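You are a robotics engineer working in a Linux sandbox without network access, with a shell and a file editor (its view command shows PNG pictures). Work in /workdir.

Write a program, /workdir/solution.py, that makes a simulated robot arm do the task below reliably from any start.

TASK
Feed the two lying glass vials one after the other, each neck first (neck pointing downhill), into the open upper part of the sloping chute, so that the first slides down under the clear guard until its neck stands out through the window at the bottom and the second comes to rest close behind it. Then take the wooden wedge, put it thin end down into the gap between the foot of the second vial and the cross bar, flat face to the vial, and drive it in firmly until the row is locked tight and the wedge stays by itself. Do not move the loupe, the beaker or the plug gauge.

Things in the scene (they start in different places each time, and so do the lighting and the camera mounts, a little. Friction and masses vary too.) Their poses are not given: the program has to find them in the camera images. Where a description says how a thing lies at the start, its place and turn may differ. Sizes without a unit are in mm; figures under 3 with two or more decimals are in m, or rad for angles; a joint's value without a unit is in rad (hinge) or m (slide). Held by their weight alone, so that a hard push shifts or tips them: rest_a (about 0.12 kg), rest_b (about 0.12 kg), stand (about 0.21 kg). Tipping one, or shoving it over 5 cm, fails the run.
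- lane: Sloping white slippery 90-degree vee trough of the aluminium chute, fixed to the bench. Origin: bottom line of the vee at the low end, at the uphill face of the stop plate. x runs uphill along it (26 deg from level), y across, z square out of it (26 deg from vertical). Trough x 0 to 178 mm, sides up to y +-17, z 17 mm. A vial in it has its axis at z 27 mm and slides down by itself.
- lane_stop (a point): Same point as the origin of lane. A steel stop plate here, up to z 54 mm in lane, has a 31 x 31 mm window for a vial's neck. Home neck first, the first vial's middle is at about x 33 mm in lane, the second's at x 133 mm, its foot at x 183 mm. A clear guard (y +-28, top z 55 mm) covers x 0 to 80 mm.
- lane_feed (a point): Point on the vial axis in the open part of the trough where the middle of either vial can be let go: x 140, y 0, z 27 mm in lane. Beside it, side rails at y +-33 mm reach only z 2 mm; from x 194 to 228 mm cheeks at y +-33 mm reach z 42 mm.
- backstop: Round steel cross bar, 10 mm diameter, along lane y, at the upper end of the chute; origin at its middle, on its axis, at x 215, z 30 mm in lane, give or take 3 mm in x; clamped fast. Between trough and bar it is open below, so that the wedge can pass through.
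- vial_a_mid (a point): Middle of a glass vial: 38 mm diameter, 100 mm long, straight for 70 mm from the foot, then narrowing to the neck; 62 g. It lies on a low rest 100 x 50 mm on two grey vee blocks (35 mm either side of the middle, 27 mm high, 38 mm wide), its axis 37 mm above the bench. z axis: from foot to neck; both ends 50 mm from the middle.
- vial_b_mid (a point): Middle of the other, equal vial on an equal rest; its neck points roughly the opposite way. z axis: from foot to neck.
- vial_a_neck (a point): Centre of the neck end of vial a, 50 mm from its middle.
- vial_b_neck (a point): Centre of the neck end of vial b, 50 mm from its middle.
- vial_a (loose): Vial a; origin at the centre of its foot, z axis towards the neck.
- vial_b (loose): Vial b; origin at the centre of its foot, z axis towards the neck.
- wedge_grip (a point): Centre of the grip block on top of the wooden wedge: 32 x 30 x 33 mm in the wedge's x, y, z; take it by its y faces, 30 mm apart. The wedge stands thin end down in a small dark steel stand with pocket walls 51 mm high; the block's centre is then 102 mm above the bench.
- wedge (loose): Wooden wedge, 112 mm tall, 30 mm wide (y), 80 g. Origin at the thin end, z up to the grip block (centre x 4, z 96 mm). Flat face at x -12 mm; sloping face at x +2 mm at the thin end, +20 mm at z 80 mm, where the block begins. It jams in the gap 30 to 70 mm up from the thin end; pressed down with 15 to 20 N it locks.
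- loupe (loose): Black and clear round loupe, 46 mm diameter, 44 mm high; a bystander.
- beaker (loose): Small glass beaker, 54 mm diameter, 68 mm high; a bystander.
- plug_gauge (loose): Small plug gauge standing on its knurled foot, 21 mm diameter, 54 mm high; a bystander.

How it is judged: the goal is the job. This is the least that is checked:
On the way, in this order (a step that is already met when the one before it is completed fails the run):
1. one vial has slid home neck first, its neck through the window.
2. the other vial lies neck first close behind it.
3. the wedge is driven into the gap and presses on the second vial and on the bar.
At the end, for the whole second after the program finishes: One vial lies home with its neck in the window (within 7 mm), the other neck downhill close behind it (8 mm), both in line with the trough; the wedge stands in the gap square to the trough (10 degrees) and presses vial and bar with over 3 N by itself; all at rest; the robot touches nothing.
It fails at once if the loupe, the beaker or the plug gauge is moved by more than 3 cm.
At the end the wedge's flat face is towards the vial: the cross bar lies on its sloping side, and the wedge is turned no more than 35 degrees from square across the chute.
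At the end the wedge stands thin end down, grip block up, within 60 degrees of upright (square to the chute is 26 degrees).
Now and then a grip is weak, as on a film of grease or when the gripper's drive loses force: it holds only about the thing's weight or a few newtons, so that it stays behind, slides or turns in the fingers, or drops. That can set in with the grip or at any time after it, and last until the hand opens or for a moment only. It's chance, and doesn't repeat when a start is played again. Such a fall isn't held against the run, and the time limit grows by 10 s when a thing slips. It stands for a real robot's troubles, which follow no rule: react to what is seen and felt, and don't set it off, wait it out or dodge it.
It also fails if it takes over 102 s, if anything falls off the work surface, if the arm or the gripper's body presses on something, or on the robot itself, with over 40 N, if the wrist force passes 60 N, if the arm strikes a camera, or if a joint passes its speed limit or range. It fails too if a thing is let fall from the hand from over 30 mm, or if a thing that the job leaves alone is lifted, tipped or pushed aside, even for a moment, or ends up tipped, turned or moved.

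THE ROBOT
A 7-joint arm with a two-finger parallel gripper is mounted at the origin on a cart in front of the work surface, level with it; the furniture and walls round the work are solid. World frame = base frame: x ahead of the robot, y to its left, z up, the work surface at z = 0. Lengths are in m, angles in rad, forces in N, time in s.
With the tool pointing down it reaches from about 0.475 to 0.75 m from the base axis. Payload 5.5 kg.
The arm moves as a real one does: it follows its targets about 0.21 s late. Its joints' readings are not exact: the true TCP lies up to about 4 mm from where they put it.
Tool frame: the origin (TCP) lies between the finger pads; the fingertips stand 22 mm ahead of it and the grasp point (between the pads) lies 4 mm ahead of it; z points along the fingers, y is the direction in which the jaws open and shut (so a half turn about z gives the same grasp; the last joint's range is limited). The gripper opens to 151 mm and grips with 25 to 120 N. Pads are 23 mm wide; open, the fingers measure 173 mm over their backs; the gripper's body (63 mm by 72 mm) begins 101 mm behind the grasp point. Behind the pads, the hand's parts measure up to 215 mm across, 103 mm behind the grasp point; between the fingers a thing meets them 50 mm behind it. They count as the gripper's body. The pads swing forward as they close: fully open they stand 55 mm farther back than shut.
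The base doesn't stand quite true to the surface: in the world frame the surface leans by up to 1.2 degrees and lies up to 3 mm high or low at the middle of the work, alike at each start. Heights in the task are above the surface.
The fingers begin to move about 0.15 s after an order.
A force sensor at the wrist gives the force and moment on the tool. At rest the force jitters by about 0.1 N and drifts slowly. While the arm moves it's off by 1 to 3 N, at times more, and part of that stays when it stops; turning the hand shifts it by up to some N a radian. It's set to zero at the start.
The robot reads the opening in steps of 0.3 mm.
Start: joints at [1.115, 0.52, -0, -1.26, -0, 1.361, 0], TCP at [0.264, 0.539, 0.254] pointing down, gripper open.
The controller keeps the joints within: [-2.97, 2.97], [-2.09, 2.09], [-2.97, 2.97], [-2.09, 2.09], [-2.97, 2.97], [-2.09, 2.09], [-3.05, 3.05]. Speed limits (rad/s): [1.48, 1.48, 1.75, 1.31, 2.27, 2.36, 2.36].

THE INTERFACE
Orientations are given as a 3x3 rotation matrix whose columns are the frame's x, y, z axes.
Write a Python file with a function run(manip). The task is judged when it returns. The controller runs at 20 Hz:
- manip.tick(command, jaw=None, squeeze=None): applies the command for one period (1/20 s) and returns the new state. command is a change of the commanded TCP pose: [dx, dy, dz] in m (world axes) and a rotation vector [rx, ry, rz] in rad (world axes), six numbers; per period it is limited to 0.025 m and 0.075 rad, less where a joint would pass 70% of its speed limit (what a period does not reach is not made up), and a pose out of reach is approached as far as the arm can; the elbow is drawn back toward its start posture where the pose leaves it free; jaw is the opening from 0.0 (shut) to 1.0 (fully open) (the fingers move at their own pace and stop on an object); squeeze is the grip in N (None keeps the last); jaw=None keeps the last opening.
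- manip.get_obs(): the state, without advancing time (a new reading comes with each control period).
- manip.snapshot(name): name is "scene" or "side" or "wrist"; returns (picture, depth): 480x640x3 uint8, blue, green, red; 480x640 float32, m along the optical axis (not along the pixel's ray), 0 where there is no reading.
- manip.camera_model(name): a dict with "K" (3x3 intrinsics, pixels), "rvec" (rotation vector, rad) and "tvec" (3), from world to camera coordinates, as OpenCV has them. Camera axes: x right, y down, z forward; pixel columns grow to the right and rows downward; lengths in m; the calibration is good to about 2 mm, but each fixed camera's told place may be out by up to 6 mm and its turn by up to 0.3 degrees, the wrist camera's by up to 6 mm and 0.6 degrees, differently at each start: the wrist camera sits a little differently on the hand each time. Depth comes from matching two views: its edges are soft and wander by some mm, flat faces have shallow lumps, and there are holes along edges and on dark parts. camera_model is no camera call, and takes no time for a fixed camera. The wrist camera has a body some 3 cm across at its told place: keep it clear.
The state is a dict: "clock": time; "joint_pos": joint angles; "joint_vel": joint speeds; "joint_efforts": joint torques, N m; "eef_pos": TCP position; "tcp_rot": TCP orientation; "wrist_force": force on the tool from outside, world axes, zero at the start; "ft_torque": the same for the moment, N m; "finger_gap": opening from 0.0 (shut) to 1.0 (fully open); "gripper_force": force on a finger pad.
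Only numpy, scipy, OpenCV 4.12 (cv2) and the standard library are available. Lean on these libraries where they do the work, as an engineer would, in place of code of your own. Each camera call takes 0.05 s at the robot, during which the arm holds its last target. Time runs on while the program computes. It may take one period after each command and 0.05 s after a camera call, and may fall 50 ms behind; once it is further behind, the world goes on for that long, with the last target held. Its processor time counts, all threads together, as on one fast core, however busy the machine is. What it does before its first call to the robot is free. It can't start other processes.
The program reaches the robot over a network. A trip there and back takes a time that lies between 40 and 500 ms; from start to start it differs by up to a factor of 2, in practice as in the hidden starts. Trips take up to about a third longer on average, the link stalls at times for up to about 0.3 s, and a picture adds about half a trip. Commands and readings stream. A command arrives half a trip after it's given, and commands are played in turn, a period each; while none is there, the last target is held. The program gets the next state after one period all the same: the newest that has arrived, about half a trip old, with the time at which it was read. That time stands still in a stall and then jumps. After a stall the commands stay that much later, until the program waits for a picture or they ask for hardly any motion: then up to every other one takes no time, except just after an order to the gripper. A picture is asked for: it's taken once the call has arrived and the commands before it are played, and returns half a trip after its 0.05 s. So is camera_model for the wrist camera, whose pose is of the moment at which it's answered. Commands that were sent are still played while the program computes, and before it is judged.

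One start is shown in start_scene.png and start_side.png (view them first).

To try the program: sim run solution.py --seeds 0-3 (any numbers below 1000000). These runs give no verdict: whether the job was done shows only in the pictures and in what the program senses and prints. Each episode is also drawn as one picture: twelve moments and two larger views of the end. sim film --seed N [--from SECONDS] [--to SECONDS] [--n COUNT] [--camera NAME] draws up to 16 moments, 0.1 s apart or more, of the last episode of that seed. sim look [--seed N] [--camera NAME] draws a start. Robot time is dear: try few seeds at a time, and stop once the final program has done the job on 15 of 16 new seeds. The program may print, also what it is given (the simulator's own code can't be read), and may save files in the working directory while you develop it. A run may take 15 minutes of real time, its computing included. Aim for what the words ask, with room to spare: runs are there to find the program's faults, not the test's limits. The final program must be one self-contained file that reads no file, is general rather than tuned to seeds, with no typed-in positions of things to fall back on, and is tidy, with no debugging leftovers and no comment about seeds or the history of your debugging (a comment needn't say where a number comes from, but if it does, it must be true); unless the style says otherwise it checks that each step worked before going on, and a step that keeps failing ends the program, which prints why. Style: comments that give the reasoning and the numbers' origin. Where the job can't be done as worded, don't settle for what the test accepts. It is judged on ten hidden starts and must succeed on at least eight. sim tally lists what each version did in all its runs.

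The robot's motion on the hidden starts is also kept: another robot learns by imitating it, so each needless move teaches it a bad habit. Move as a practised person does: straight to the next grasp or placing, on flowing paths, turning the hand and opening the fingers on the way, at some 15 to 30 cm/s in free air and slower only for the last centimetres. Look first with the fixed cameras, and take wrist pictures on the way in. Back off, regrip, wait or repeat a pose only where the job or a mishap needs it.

View /workdir/start_scene.png

View /workdir/start_side.png

```bash
cd /workdir; ls -la; sim --help; sim run --help; sim look --help; sim film --help; nproc; python3 -V
```

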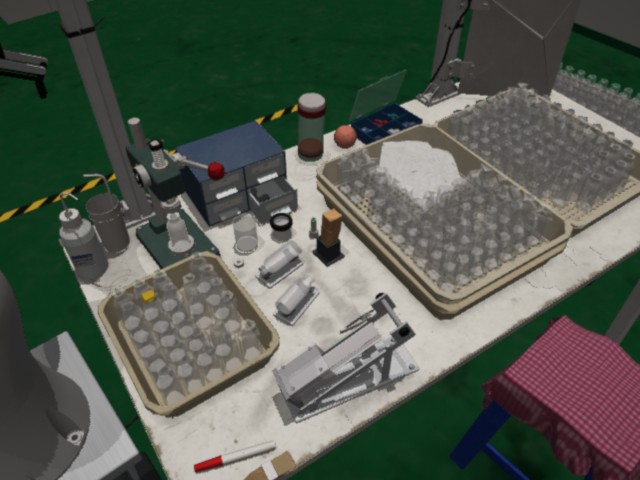

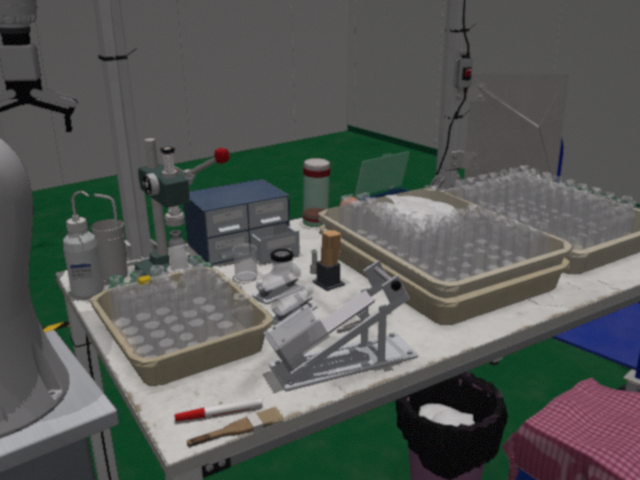

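```text
total 824
drwxr-xr-x  3 agent agent   4096 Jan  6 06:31 .
drwxr-xr-x 23 root  root    4096 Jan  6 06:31 ..
drwxr-xr-x  2 agent agent   4096 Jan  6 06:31 pics
-rw-r--r--  1 agent agent 413761 Jan  1  1970 start_scene.png
-rw-r--r--  1 agent agent 413315 Jan  1  1970 start_side.png
usage: sim [-h] {run,look,film,tally} ...

positional arguments:
  {run,look,film,tally}

options:
  -h, --help            show this help message and exit
usage: sim run [-h] [--seeds SEEDS] [--film] program

positional arguments:
  program

options:
  -h, --help     show this help message and exit
  --seeds SEEDS
  --film
usage: sim look [-h] [--seed SEED] [--camera CAMERA]

options:
  -h, --help       show this help message and exit
  --seed SEED
  --camera CAMERA
usage: sim film [-h] [--seed SEED] [--from START] [--to STOP] [--n N]
                [--camera CAMERA]

options:
  -h, --help       show this help message and exit
  --seed SEED
  --from START
  --to STOP
  --n N
  --camera CAMERA
4
Python 3.13.15
```

```bash
cd /workdir; mkdir -p data; cat > cap.py <<'E'
import numpy as np, pickle, time, os
def run(manip):
    d={}
    o=manip.get_obs(); print(o)
    for n in ("scene","side","wrist"):
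        d[n]=manip.snapshot(n); d[n+"_m"]=manip.camera_model(n); print(n,d[n+"_m"],manip.get_obs()["clock"])
    d["obs"]=o
    k=len(os.listdir("/workdir/data"))
    pickle.dump(d,open(f"/workdir/data/s{k}_{os.getpid()}.pkl","wb"))
E
time sim run cap.py --seeds 0-5; ls data pics
```

```text
seed 0: ran (2.07 s)
  peaks (forces smoothed over 0.04 s; joint_speed as a share of its limit): {'wrist_N': 0.02, 'joint_speed': 0.0}
  printed:
    {'clock': 0.0, 'joint_pos': array([ 1.11499824e+00,  5.20199253e-01,  3.57461991e-06, -1.26019899e+00,
            7.22131467e-08,  1.36119584e+00,  3.48460352e-06]), 'joint_vel': array([-0.00102305, -0.000432  , -0.00087501, -0.00023379,  0.00043621,
            0.00154633,  0.00011667]), 'joint_efforts': array([ 4.37298638e-01, -5.78690366e+01, -1.33661999e-01,  2.73015350e+01,
           -6.49978175e-01,  1.59109524e-02,  5.18371674e-03]), 'eef_pos': array([0.26410877, 0.53875343, 0.25400225]), 'tcp_rot': array([[ 4.40179426e-01,  8.97909836e-01, -2.28842419e-06],
           [ 8.97909836e-01, -4.40179426e-01, -4.71160576e-07],
           [-1.43037696e-06, -1.84740340e-06, -1.00000000e+00]]), 'wrist_force': array([0., 0., 0.]), 'ft_torque': array([-0.00311859, -0.00201722, -0.00469086]), 'gripper_force': 0.0, 'finger_gap': 1.0003647214854112}
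    scene {'K': array([[557.56817185,   0.        , 314.18182558],
           [  0.        , 557.56817185, 242.19133475],
           [  0.        ,   0.        ,   1.        ]]), 'rvec': array([ 2.25173213, -0.82487633,  0.31031276]), 'tvec': array([-0.50495578,  0.30637707,  0.9498766 ])} 0.175
    side {'K': array([[670.22591716,   0.        , 323.12674677],
           [  0.        , 670.22591716, 248.93463466],
           [  0.        ,   0.        ,   1.        ]]), 'rvec': array([ 1.89744507, -0.65749268,  0.40983982]), 'tvec': array([-0.52403782,  0.22926049,  1.08692994])} 0.3833
    wrist {'K': array([[330.77454505,   0.        , 326.24190398],
           [  0.        , 330.77454505, 239.57148636],
           [  0.        ,   0.        ,   1.        ]]), 'rvec': array([-2.76794929,  0.64222818,  0.09973946]), 'tvec': array([-0.01962893,  0.51173816,  0.63922129])} 0.725
seed 1: ran (1.94 s)
  peaks (forces smoothed over 0.04 s; joint_speed as a share of its limit): {'wrist_N': 0.02, 'joint_speed': 0.0}
  printed:
    {'clock': 0.0, 'joint_pos': array([ 1.11500047e+00,  5.20201298e-01,  4.62874064e-07, -1.26020121e+00,
            7.02527921e-07,  1.36120174e+00, -9.25723503e-07]), 'joint_vel': array([-8.74390042e-04, -5.44511968e-05,  1.06455115e-03,  6.45678442e-04,
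            5.63822237e-04,  7.74670235e-04,  4.07923338e-04]), 'joint_efforts': array([ 4.38060777e-01, -5.78633655e+01, -1.30935726e-01,  2.73082857e+01,
           -6.44926490e-01,  1.80890270e-02,  5.09492359e-03]), 'eef_pos': array([0.26410739, 0.53875016, 0.25400015]), 'tcp_rot': array([[ 4.40176004e-01,  8.97911513e-01, -5.92883677e-06],
           [ 8.97911513e-01, -4.40176004e-01, -1.00103926e-05],
           [-1.15981785e-05, -9.17236167e-07, -1.00000000e+00]]), 'wrist_force': array([0., 0., 0.]), 'ft_torque': array([ 0.00462899, -0.01059091,  0.00313343]), 'gripper_force': 0.0, 'finger_gap': 1.0003647214854112}
    scene {'K': array([[557.56817185,   0.        , 314.18182558],
           [  0.        , 557.56817185, 242.19133475],
           [  0.        ,   0.        ,   1.        ]]), 'rvec': array([ 2.25264598, -0.80714624,  0.33536082]), 'tvec': array([-0.52236018,  0.32440053,  0.92612738])} 0.1333
    side {'K': array([[670.22591716,   0.        , 323.12674677],
           [  0.        , 670.22591716, 248.93463466],
           [  0.        ,   0.        ,   1.        ]]), 'rvec': array([ 1.93603026, -0.65197312,  0.40741792]), 'tvec': array([-0.53435933,  0.21145726,  1.09270124])} 0.3167
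    wrist {'K': array([[330.77454505,   0.        , 326.24190398],
           [  0.        , 330.77454505, 239.57148636],
           [  0.        ,   0.        ,   1.        ]]), 'rvec': array([-2.76794926,  0.6422286 ,  0.09973909]), 'tvec': array([-0.01962822,  0.51173751,  0.63922428])} 0.6
seed 2: ran (2.07 s)
  peaks (forces smoothed over 0.04 s; joint_speed as a share of its limit): {'wrist_N': 0.02, 'joint_speed': 0.0}
  printed:
    {'clock': 0.0, 'joint_pos': array([ 1.11500347e+00,  5.20201375e-01,  1.89795582e-06, -1.26019920e+00,
           -1.72507273e-06,  1.36120353e+00,  5.61304293e-07]), 'joint_vel': array([ 6.27285208e-04,  3.51163915e-04,  5.76159731e-04, -9.74930936e-04,
            4.38325005e-04,  2.55948838e-04,  9.36731277e-05]), 'joint_efforts': array([ 4.37196331e-01, -5.78685709e+01, -1.39411536e-01,  2.73014731e+01,
           -6.48424535e-01,  1.62958375e-02, -9.50403837e-04]), 'eef_pos': array([0.26410597, 0.53875113, 0.25400089]), 'tcp_rot': array([[ 4.40173071e-01,  8.97912951e-01, -4.37274627e-06],
           [ 8.97912951e-01, -4.40173071e-01, -1.06101002e-05],
           [-1.14517115e-05,  7.43934864e-07, -1.00000000e+00]]), 'wrist_force': array([0., 0., 0.]), 'ft_torque': array([ 0.00116579,  0.00608202, -0.0033125 ]), 'gripper_force': 0.0, 'finger_gap': 1.0003647214854112}
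    scene {'K': array([[557.56817185,   0.        , 314.18182558],
           [  0.        , 557.56817185, 242.19133475],
           [  0.        ,   0.        ,   1.        ]]), 'rvec': array([ 2.26734031, -0.79897373,  0.33348126]), 'tvec': array([-0.5188059 ,  0.29330888,  0.95418841])} 0.15
    side {'K': array([[670.22591716,   0.        , 323.12674677],
           [  0.        , 670.22591716, 248.93463466],
           [  0.        ,   0.        ,   1.        ]]), 'rvec': array([ 1.89918484, -0.63587122,  0.40250618]), 'tvec': array([-0.52728533,  0.25068794,  1.08919352])} 0.3833
    wrist {'K': array([[330.77454505,   0.        , 326.24190398],
           [  0.        , 330.77454505, 239.57148636],
           [  0.        ,   0.        ,   1.        ]]), 'rvec': array([-2.7679494 ,  0.64222859,  0.0997392 ]), 'tvec': array([-0.01962555,  0.51173302,  0.63922591])} 0.7167
seed 3: ran (1.97 s)
  peaks (forces smoothed over 0.04 s; joint_speed as a share of its limit): {'wrist_N': 0.02, 'joint_speed': 0.0}
  printed:
    {'clock': 0.0, 'joint_pos': array([ 1.11500131e+00,  5.20200973e-01, -3.30653144e-07, -1.26019945e+00,
            3.70562072e-06,  1.36120057e+00,  1.26489661e-06]), 'joint_vel': array([ 9.66287943e-05,  5.51804004e-04, -2.33697593e-04, -7.38232114e-04,
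           -5.42024712e-05, -6.15554709e-04, -3.89006404e-05]), 'joint_efforts': array([ 4.42953909e-01, -5.78661492e+01, -1.36450751e-01,  2.72962940e+01,
           -6.48571971e-01,  1.95874483e-02,  6.27849277e-03]), 'eef_pos': array([0.26410691, 0.53875186, 0.25400104]), 'tcp_rot': array([[ 4.40178397e-01,  8.97910340e-01, -6.77712056e-06],
           [ 8.97910340e-01, -4.40178397e-01, -5.96370170e-06],
           [-8.33801149e-06, -3.46015397e-06, -1.00000000e+00]]), 'wrist_force': array([0., 0., 0.]), 'ft_torque': array([-0.00308079, -0.00428286, -0.00654923]), 'gripper_force': 0.0, 'finger_gap': 1.0003647214854112}
    scene {'K': array([[557.56817185,   0.        , 314.18182558],
           [  0.        , 557.56817185, 242.19133475],
           [  0.        ,   0.        ,   1.        ]]), 'rvec': array([ 2.27699099, -0.7460582 ,  0.33892283]), 'tvec': array([-0.51798467,  0.29533811,  0.95111583])} 0.1333
    side {'K': array([[670.22591716,   0.        , 323.12674677],
           [  0.        , 670.22591716, 248.93463466],
           [  0.        ,   0.        ,   1.        ]]), 'rvec': array([ 1.93130578, -0.60681532,  0.44010321]), 'tvec': array([-0.53442089,  0.19873115,  1.09917462])} 0.3333
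    wrist {'K': array([[330.77454505,   0.        , 326.24190398],
           [  0.        , 330.77454505, 239.57148636],
           [  0.        ,   0.        ,   1.        ]]), 'rvec': array([-2.76794959,  0.64222844,  0.09973936]), 'tvec': array([-0.01962783,  0.51173678,  0.6392228 ])} 0.6167
seed 4: ran (1.92 s)
  peaks (forces smoothed over 0.04 s; joint_speed as a share of its limit): {'wrist_N': 0.02, 'joint_speed': 0.0}
  printed:
    {'clock': 0.0, 'joint_pos': array([ 1.11500099e+00,  5.20201392e-01,  1.26787481e-06, -1.26019766e+00,
            1.16797608e-06,  1.36120042e+00, -3.57715016e-06]), 'joint_vel': array([-3.00370831e-04, -4.62412557e-04, -4.99792020e-04,  5.97009590e-06,
            3.35698465e-04, -2.00638259e-04, -4.15364921e-05]), 'joint_efforts': array([ 4.39231480e-01, -5.78731605e+01, -1.38523131e-01,  2.73025131e+01,
           -6.51151795e-01,  2.37616392e-02, -2.32421126e-03]), 'eef_pos': array([0.26410749, 0.53875253, 0.25400148]), 'tcp_rot': array([[ 4.40172611e-01,  8.97913176e-01, -4.59180819e-06],
           [ 8.97913176e-01, -4.40172611e-01, -5.33973241e-06],
           [-6.81580429e-06, -1.77264112e-06, -1.00000000e+00]]), 'wrist_force': array([0., 0., 0.]), 'ft_torque': array([ 0.01216466, -0.00873716,  0.01306345]), 'gripper_force': 0.0, 'finger_gap': 1.0003647214854112}
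    scene {'K': array([[557.56817185,   0.        , 314.18182558],
           [  0.        , 557.56817185, 242.19133475],
           [  0.        ,   0.        ,   1.        ]]), 'rvec': array([ 2.28387118, -0.81535343,  0.33048731]), 'tvec': array([-0.52067388,  0.30748468,  0.95017113])} 0.1417
    side {'K': array([[670.22591716,   0.        , 323.12674677],
           [  0.        , 670.22591716, 248.93463466],
           [  0.        ,   0.        ,   1.        ]]), 'rvec': array([ 1.92140993, -0.62906252,  0.44280305]), 'tvec': array([-0.5451421 ,  0.22266757,  1.08539715])} 0.3167
    wrist {'K': array([[330.77454505,   0.        , 326.24190398],
           [  0.        , 330.77454505, 239.57148636],
           [  0.        ,   0.        ,   1.        ]]), 'rvec': array([-2.76794947,  0.6422282 ,  0.09973934]), 'tvec': array([-0.01962866,  0.51173883,  0.63922485])} 0.5833
seed 5: ran (1.97 s)
  peaks (forces smoothed over 0.04 s; joint_speed as a share of its limit): {'wrist_N': 0.02, 'joint_speed': 0.0}
  printed:
    {'clock': 0.0, 'joint_pos': array([ 1.11500147e+00,  5.20199026e-01,  6.87688655e-07, -1.26020285e+00,
            1.59184699e-06,  1.36119761e+00, -4.25296111e-06]), 'joint_vel': array([-0.00050507, -0.00091212,  0.00027607, -0.00024964,  0.00039391,
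           -0.00127918, -0.00063095]), 'joint_efforts': array([ 4.41596854e-01, -5.78745379e+01, -1.33325538e-01,  2.72936837e+01,
           -6.52175147e-01,  1.48874452e-02,  7.49798024e-03]), 'eef_pos': array([0.2641069 , 0.53875159, 0.25400087]), 'tcp_rot': array([[ 4.40172103e-01,  8.97913425e-01, -4.71491544e-06],
           [ 8.97913425e-01, -4.40172103e-01, -5.30413635e-06],
           [-6.83802949e-06, -1.89885302e-06, -1.00000000e+00]]), 'wrist_force': array([0., 0., 0.]), 'ft_torque': array([-0.00102805,  0.00275177,  0.00441112]), 'gripper_force': 0.0, 'finger_gap': 1.0003647214854112}
    scene {'K': array([[557.56817185,   0.        , 314.18182558],
           [  0.        , 557.56817185, 242.19133475],
           [  0.        ,   0.        ,   1.        ]]), 'rvec': array([ 2.22977029, -0.83122935,  0.34242006]), 'tvec': array([-0.51212906,  0.34772024,  0.91409554])} 0.15
    side {'K': array([[670.22591716,   0.        , 323.12674677],
           [  0.        , 670.22591716, 248.93463466],
           [  0.        ,   0.        ,   1.        ]]), 'rvec': array([ 1.91181107, -0.62004171,  0.38621752]), 'tvec': array([-0.51627409,  0.22898675,  1.09809723])} 0.3333
    wrist {'K': array([[330.77454505,   0.        , 326.24190398],
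           [  0.        , 330.77454505, 239.57148636],
           [  0.        ,   0.        ,   1.        ]]), 'rvec': array([-2.7679495 ,  0.64222858,  0.0997392 ]), 'tvec': array([-0.01962602,  0.51173341,  0.63922395])} 0.625
6 run
data:
s0_864.pkl
s1_869.pkl
s2_866.pkl
s3_865.pkl
s4_904.pkl
s5_901.pkl

pics:

real	0m28.481s
user	0m0.029s
sys	0m0.009s
```

```bash
cd /workdir; cat > u.py <<'E'
import numpy as np, cv2, pickle, glob
def cloud(dep,m):
    K=m['K'];R=cv2.Rodrigues(np.array(m['rvec']))[0];t=np.array(m['tvec'])
    v,u=np.mgrid[:480,:640]
    P=np.stack([(u-K[0,2])/K[0,0]*dep,(v-K[1,2])/K[1,1]*dep,dep],-1)
    return (P-t)@R
def ortho(P,col,x0=.3,x1=.9,y0=-.35,y1=.3,res=.001,r=1,zmax=.16):
    H=int((x1-x0)/res);W=int((y1-y0)/res)
    im=np.zeros((H,W,3),np.uint8);hz=np.zeros((H,W,3),np.uint8)
    o=np.argsort(P[:,2]);P=P[o];col=col[o]
    c=cv2.applyColorMap(np.clip((P[:,2]+.01)/zmax*255,0,255).astype(np.uint8)[:,None],cv2.COLORMAP_TURBO)[:,0]
    i=((x1-P[:,0])/res).astype(int);j=((y1-P[:,1])/res).astype(int)
    k=(i>=0)&(i<H-r)&(j>=0)&(j<W-r)&(P[:,2]<.25)&(P[:,2]>-.03)
    I=np.stack([i[k]+a for a in range(r+1) for b in range(r+1)],1).ravel();J=np.stack([j[k]+b for a in range(r+1) for b in range(r+1)],1).ravel()
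    im[I,J]=np.repeat(col[k],(r+1)**2,0);hz[I,J]=np.repeat(c[k],(r+1)**2,0)
    return im,hz
E
cat > v1.py <<'E'
from u import *
fs=sorted(glob.glob('data/s*.pkl'))
rows=[];crops=[]
for f in fs:
    d=pickle.load(open(f,'rb'))
    Ps=[];Cs=[]
    for n in('scene','side'):
        im,dep=d[n];P=cloud(dep,d[n+'_m']);Ps.append(P[dep>0]);Cs.append(im[dep>0])
        R=cv2.Rodrigues(d[n+'_m']['rvec'])[0];print(n,-R.T@d[n+'_m']['tvec'])
    a,b=ortho(np.vstack(Ps),np.vstack(Cs))
    rows.append(b)
    crops.append(cv2.resize(d['scene'][0][170:450,190:470],None,fx=2.2,fy=2.2,interpolation=cv2.INTER_CUBIC))
R=cv2.Rodrigues(d['wrist_m']['rvec'])[0];c=-R.T@d['wrist_m']['tvec'];T=d['obs']['tcp_rot'];print(T.T@(c-d['obs']['eef_pos']),T.T@R.T)
cv2.imwrite('pics/h.png',np.vstack([np.hstack(rows[:3]),np.hstack(rows[3:])]))
cv2.imwrite('pics/c.png',np.vstack([np.hstack(crops[:3]),np.hstack(crops[3:])]))
cv2.imwrite('pics/w.png',d['wrist'][0])
E
python3 v1.py
```

View /workdir/pics/h.png

View /workdir/pics/c.png

View /workdir/pics/w.png

```text
scene [ 0.13488364 -0.65073917  0.89115247]
side [-0.11257254 -1.03544816  0.66289109]
scene [ 0.1235269  -0.65772147  0.90127554]
side [-0.13048085 -1.04297902  0.65456407]
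scene [ 0.11400499 -0.66940872  0.89697269]
side [-0.10745801 -1.0405135   0.65802828]
scene [ 0.11873216 -0.66913103  0.88841384]
side [-0.12998611 -1.04050016  0.63957464]
scene [ 0.1256258  -0.64146798  0.88965902]
side [-0.10151466 -1.04567868  0.64887769]
scene [ 0.12993179 -0.64688202  0.91276211]
side [-0.12355919 -1.03417641  0.6633702 ]
[ 0.08072158  0.01997479 -0.20105901] [[-2.47890613e-04 -9.53414028e-01 -3.01664763e-01]
 [ 9.99999892e-01 -1.18065101e-04 -4.48596189e-04]
 [ 3.92081819e-04 -3.01664842e-01  9.53413955e-01]]
```

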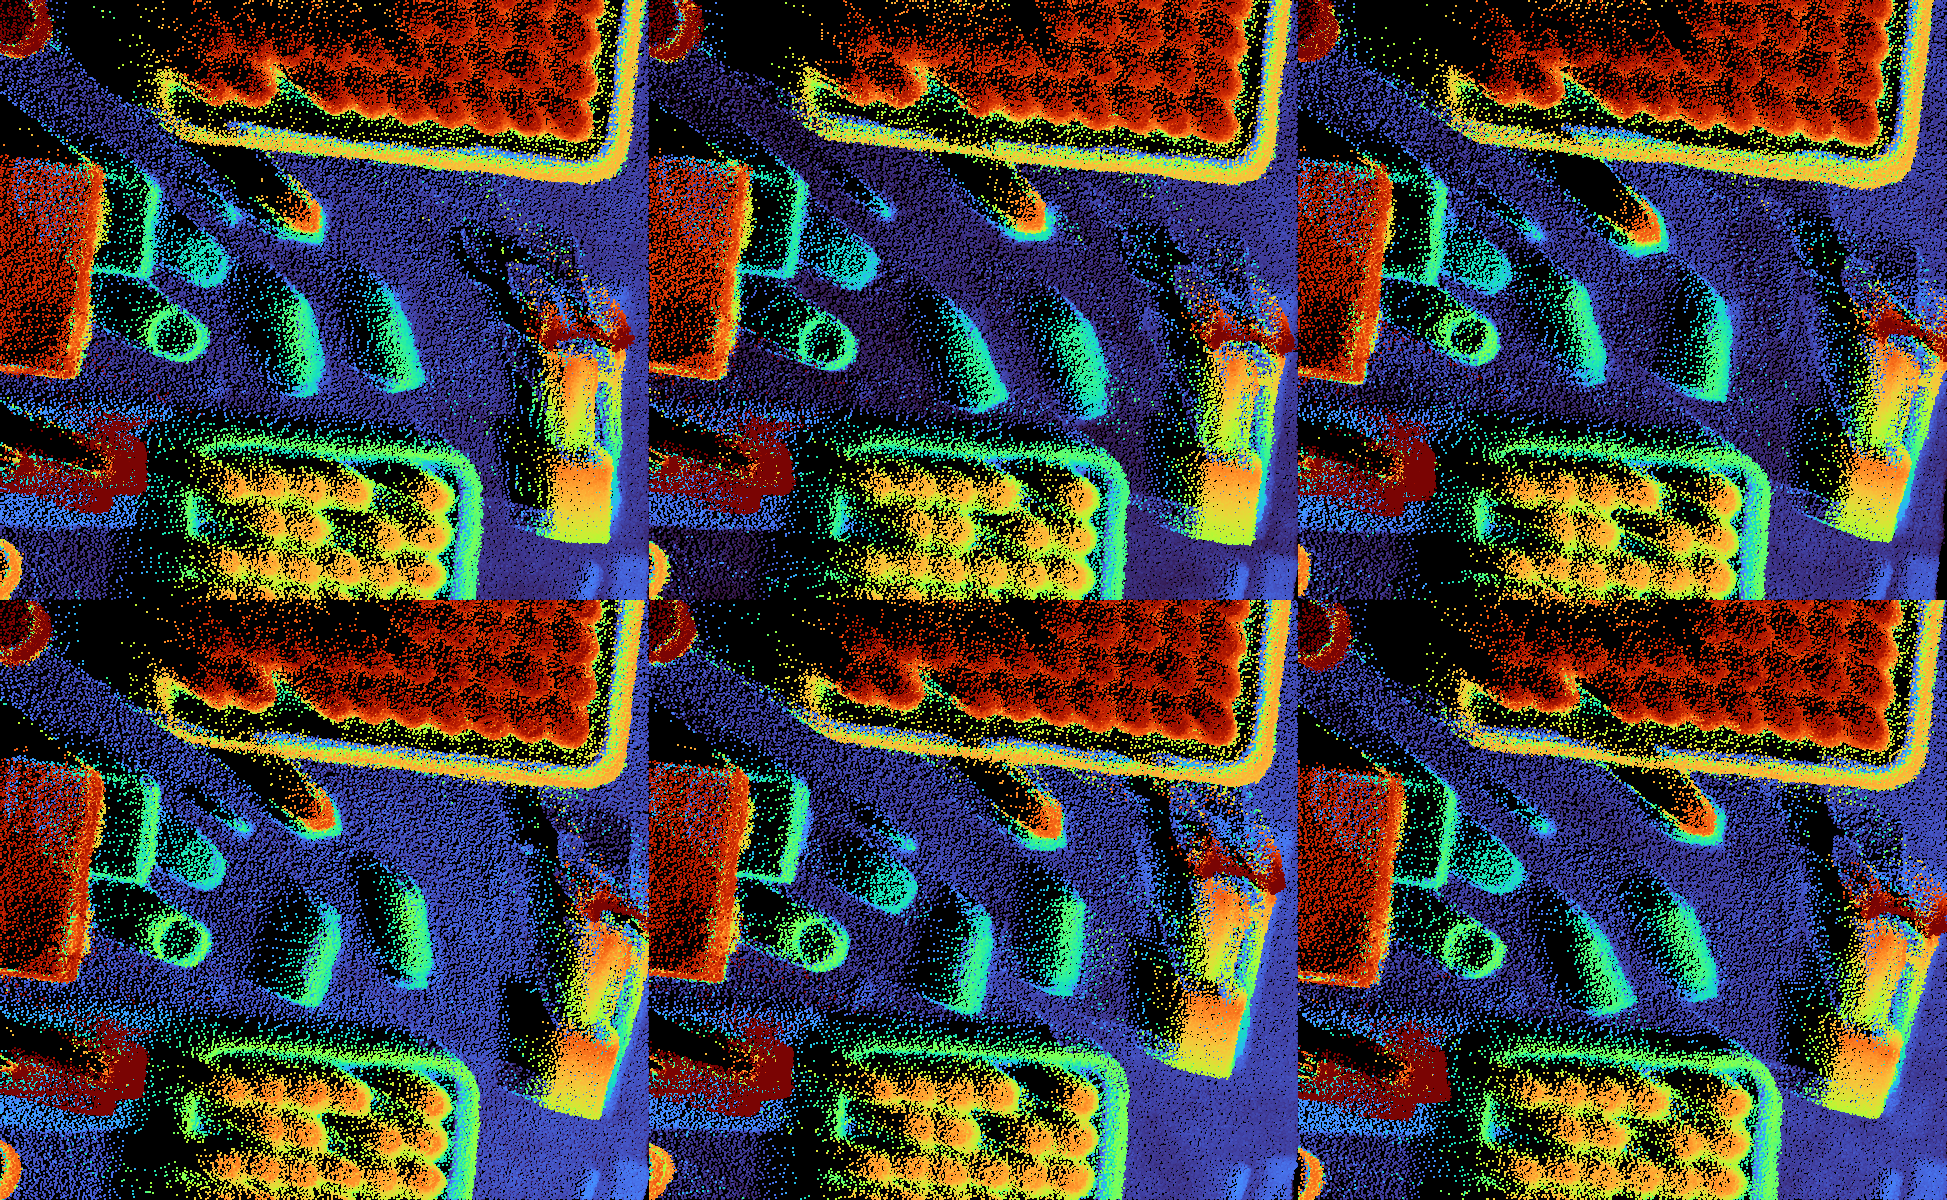

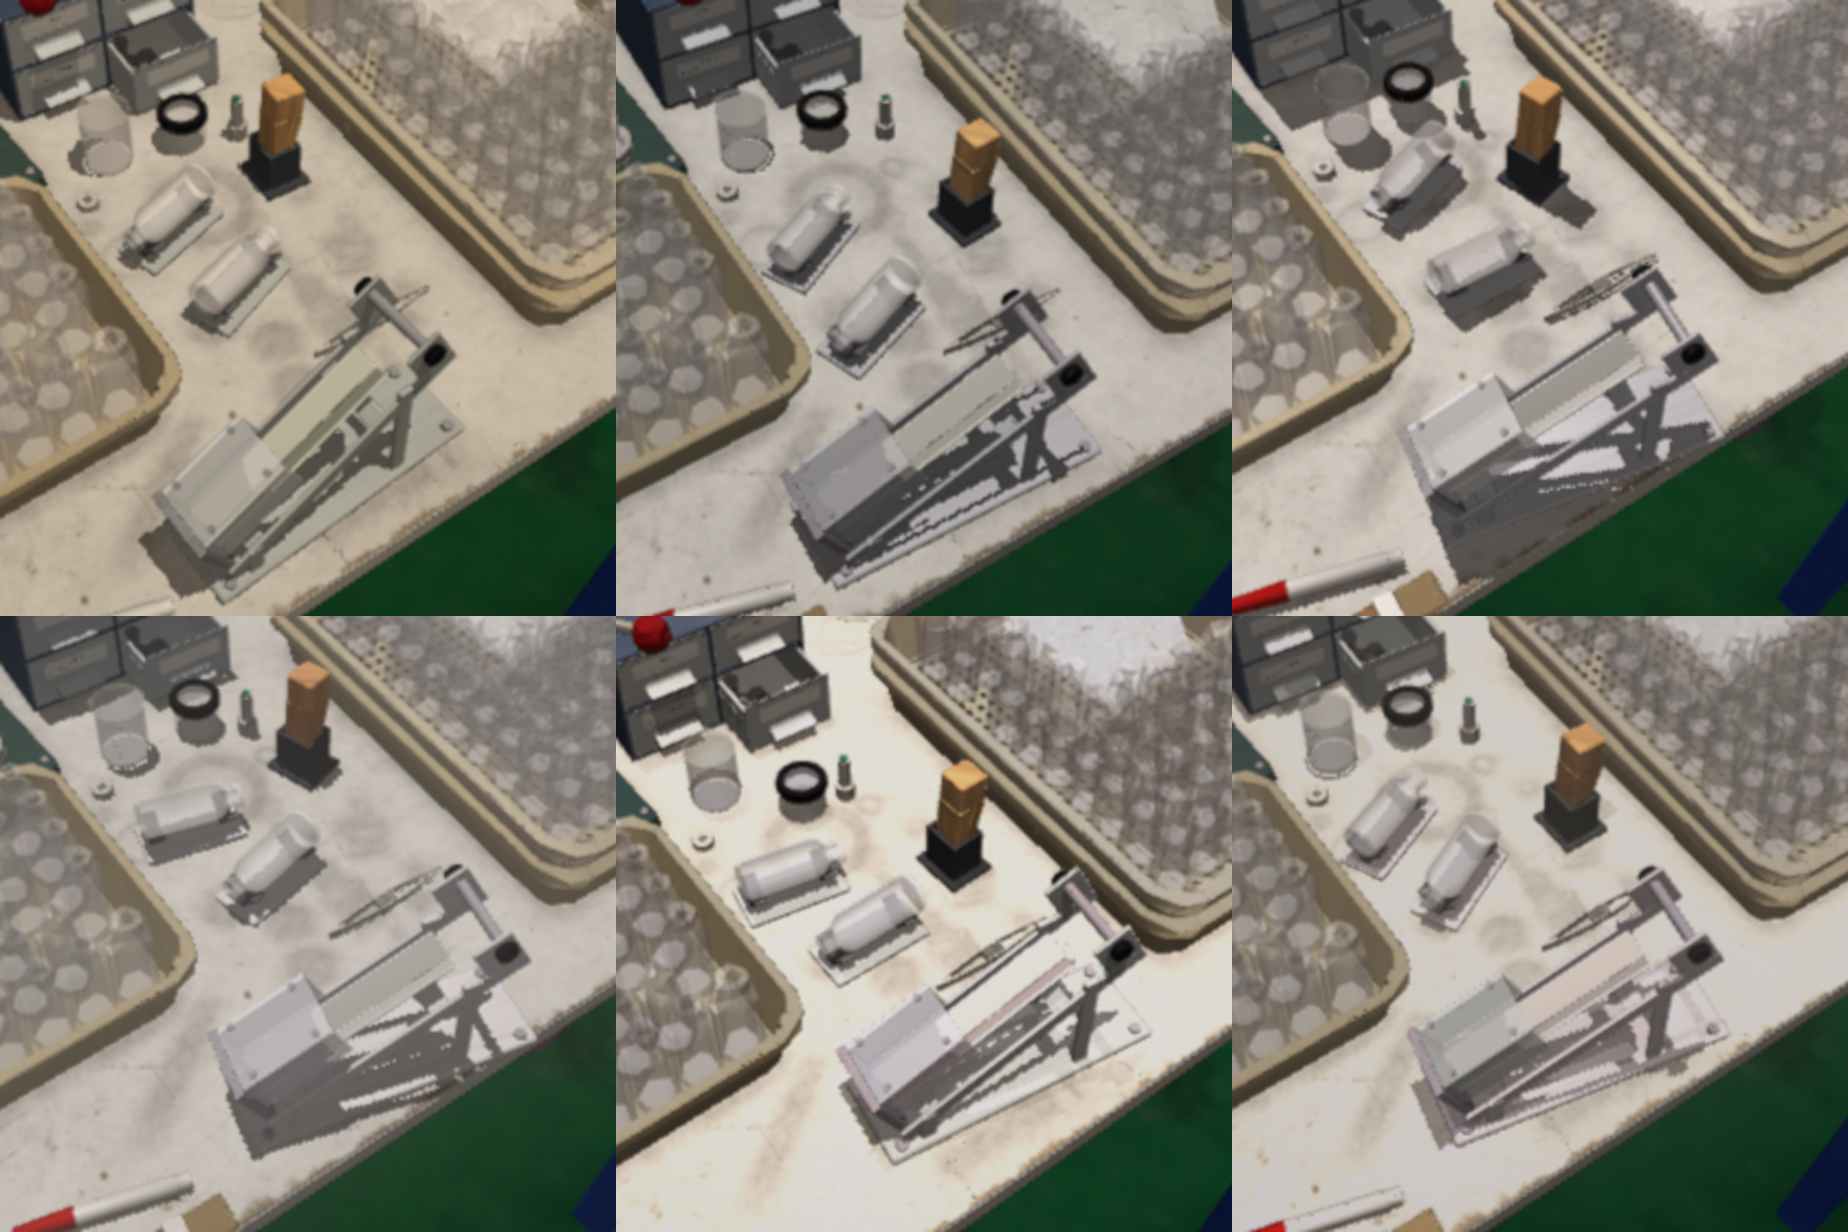

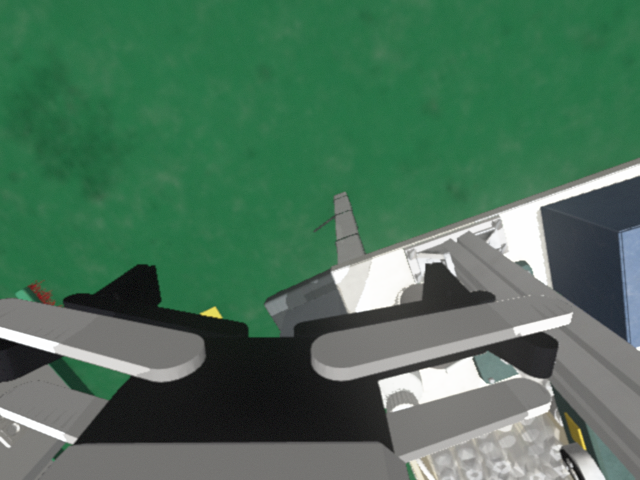

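```bash
cd /workdir; cat > v2.py <<'E'
from u import *
fs=sorted(glob.glob('data/s*.pkl'))
d=pickle.load(open(fs[0],'rb'))
Ps=[];Cs=[]
for n in('scene','side','wrist'):
    im,dep=d[n];P=cloud(dep,d[n+'_m']);Ps.append(P[dep>0]);Cs.append(im[dep>0])
P=np.vstack(Ps);C=np.vstack(Cs)
Q=P.copy();Q[:,2]*=.25
a,b=ortho(Q,C,-.1,1.1,-.6,.8,.0015,zmax=.2)
for x in np.arange(0,1.1,.1): cv2.putText(b,'%.1f'%x,(0,int((1.1-x)/.0015)),0,.4,(255,255,255))
for y in np.arange(-.5,.8,.1): cv2.putText(b,'%.1f'%y,(int((.8-y)/.0015),10),0,.4,(255,255,255))
cv2.imwrite('pics/h.png',np.hstack([a,b]))
ims=[];ds=[]
for f in fs:
    d=pickle.load(open(f,'rb'));im,dep=d['wrist'];ims.append(im[200:]);ds.append(cv2.applyColorMap(np.clip(dep[200:]/.25*255,0,255).astype(np.uint8),cv2.COLORMAP_TURBO))
cv2.imwrite('pics/w.png',np.vstack([np.hstack(ims[:3]),np.hstack(ds[:3]),np.hstack(ims[3:]),np.hstack(ds[3:])]))
from scipy.spatial.transform import Rotation as Ro
def fk(q):
    R=np.eye(3);p=np.zeros(3)
    for a,ax,l in zip(q,[(0,0,1),(0,1,0),(0,0,1),(0,-1,0),(0,0,1),(0,1,0),(0,0,1)],[.36,0,.42,0,.4,0,0]):
        R=R@Ro.from_rotvec(np.array(ax)*a).as_matrix();p=p+R[:,2]*l
    return p,R
p,R=fk(d['obs']['joint_pos']);print(R.T@(d['obs']['eef_pos']-p),R.T@d['obs']['tcp_rot'])
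E
python3 v2.py
```

View /workdir/pics/h.png

View /workdir/pics/w.png

```text
[1.62878521e-16 8.02605663e-17 3.87212000e-01] [[-1.00000000e+00 -1.09006938e-15  5.25689215e-16]
 [ 1.46447706e-15 -1.00000000e+00  3.78463747e-16]
 [ 5.90801097e-16  3.79826843e-16  1.00000000e+00]]
```

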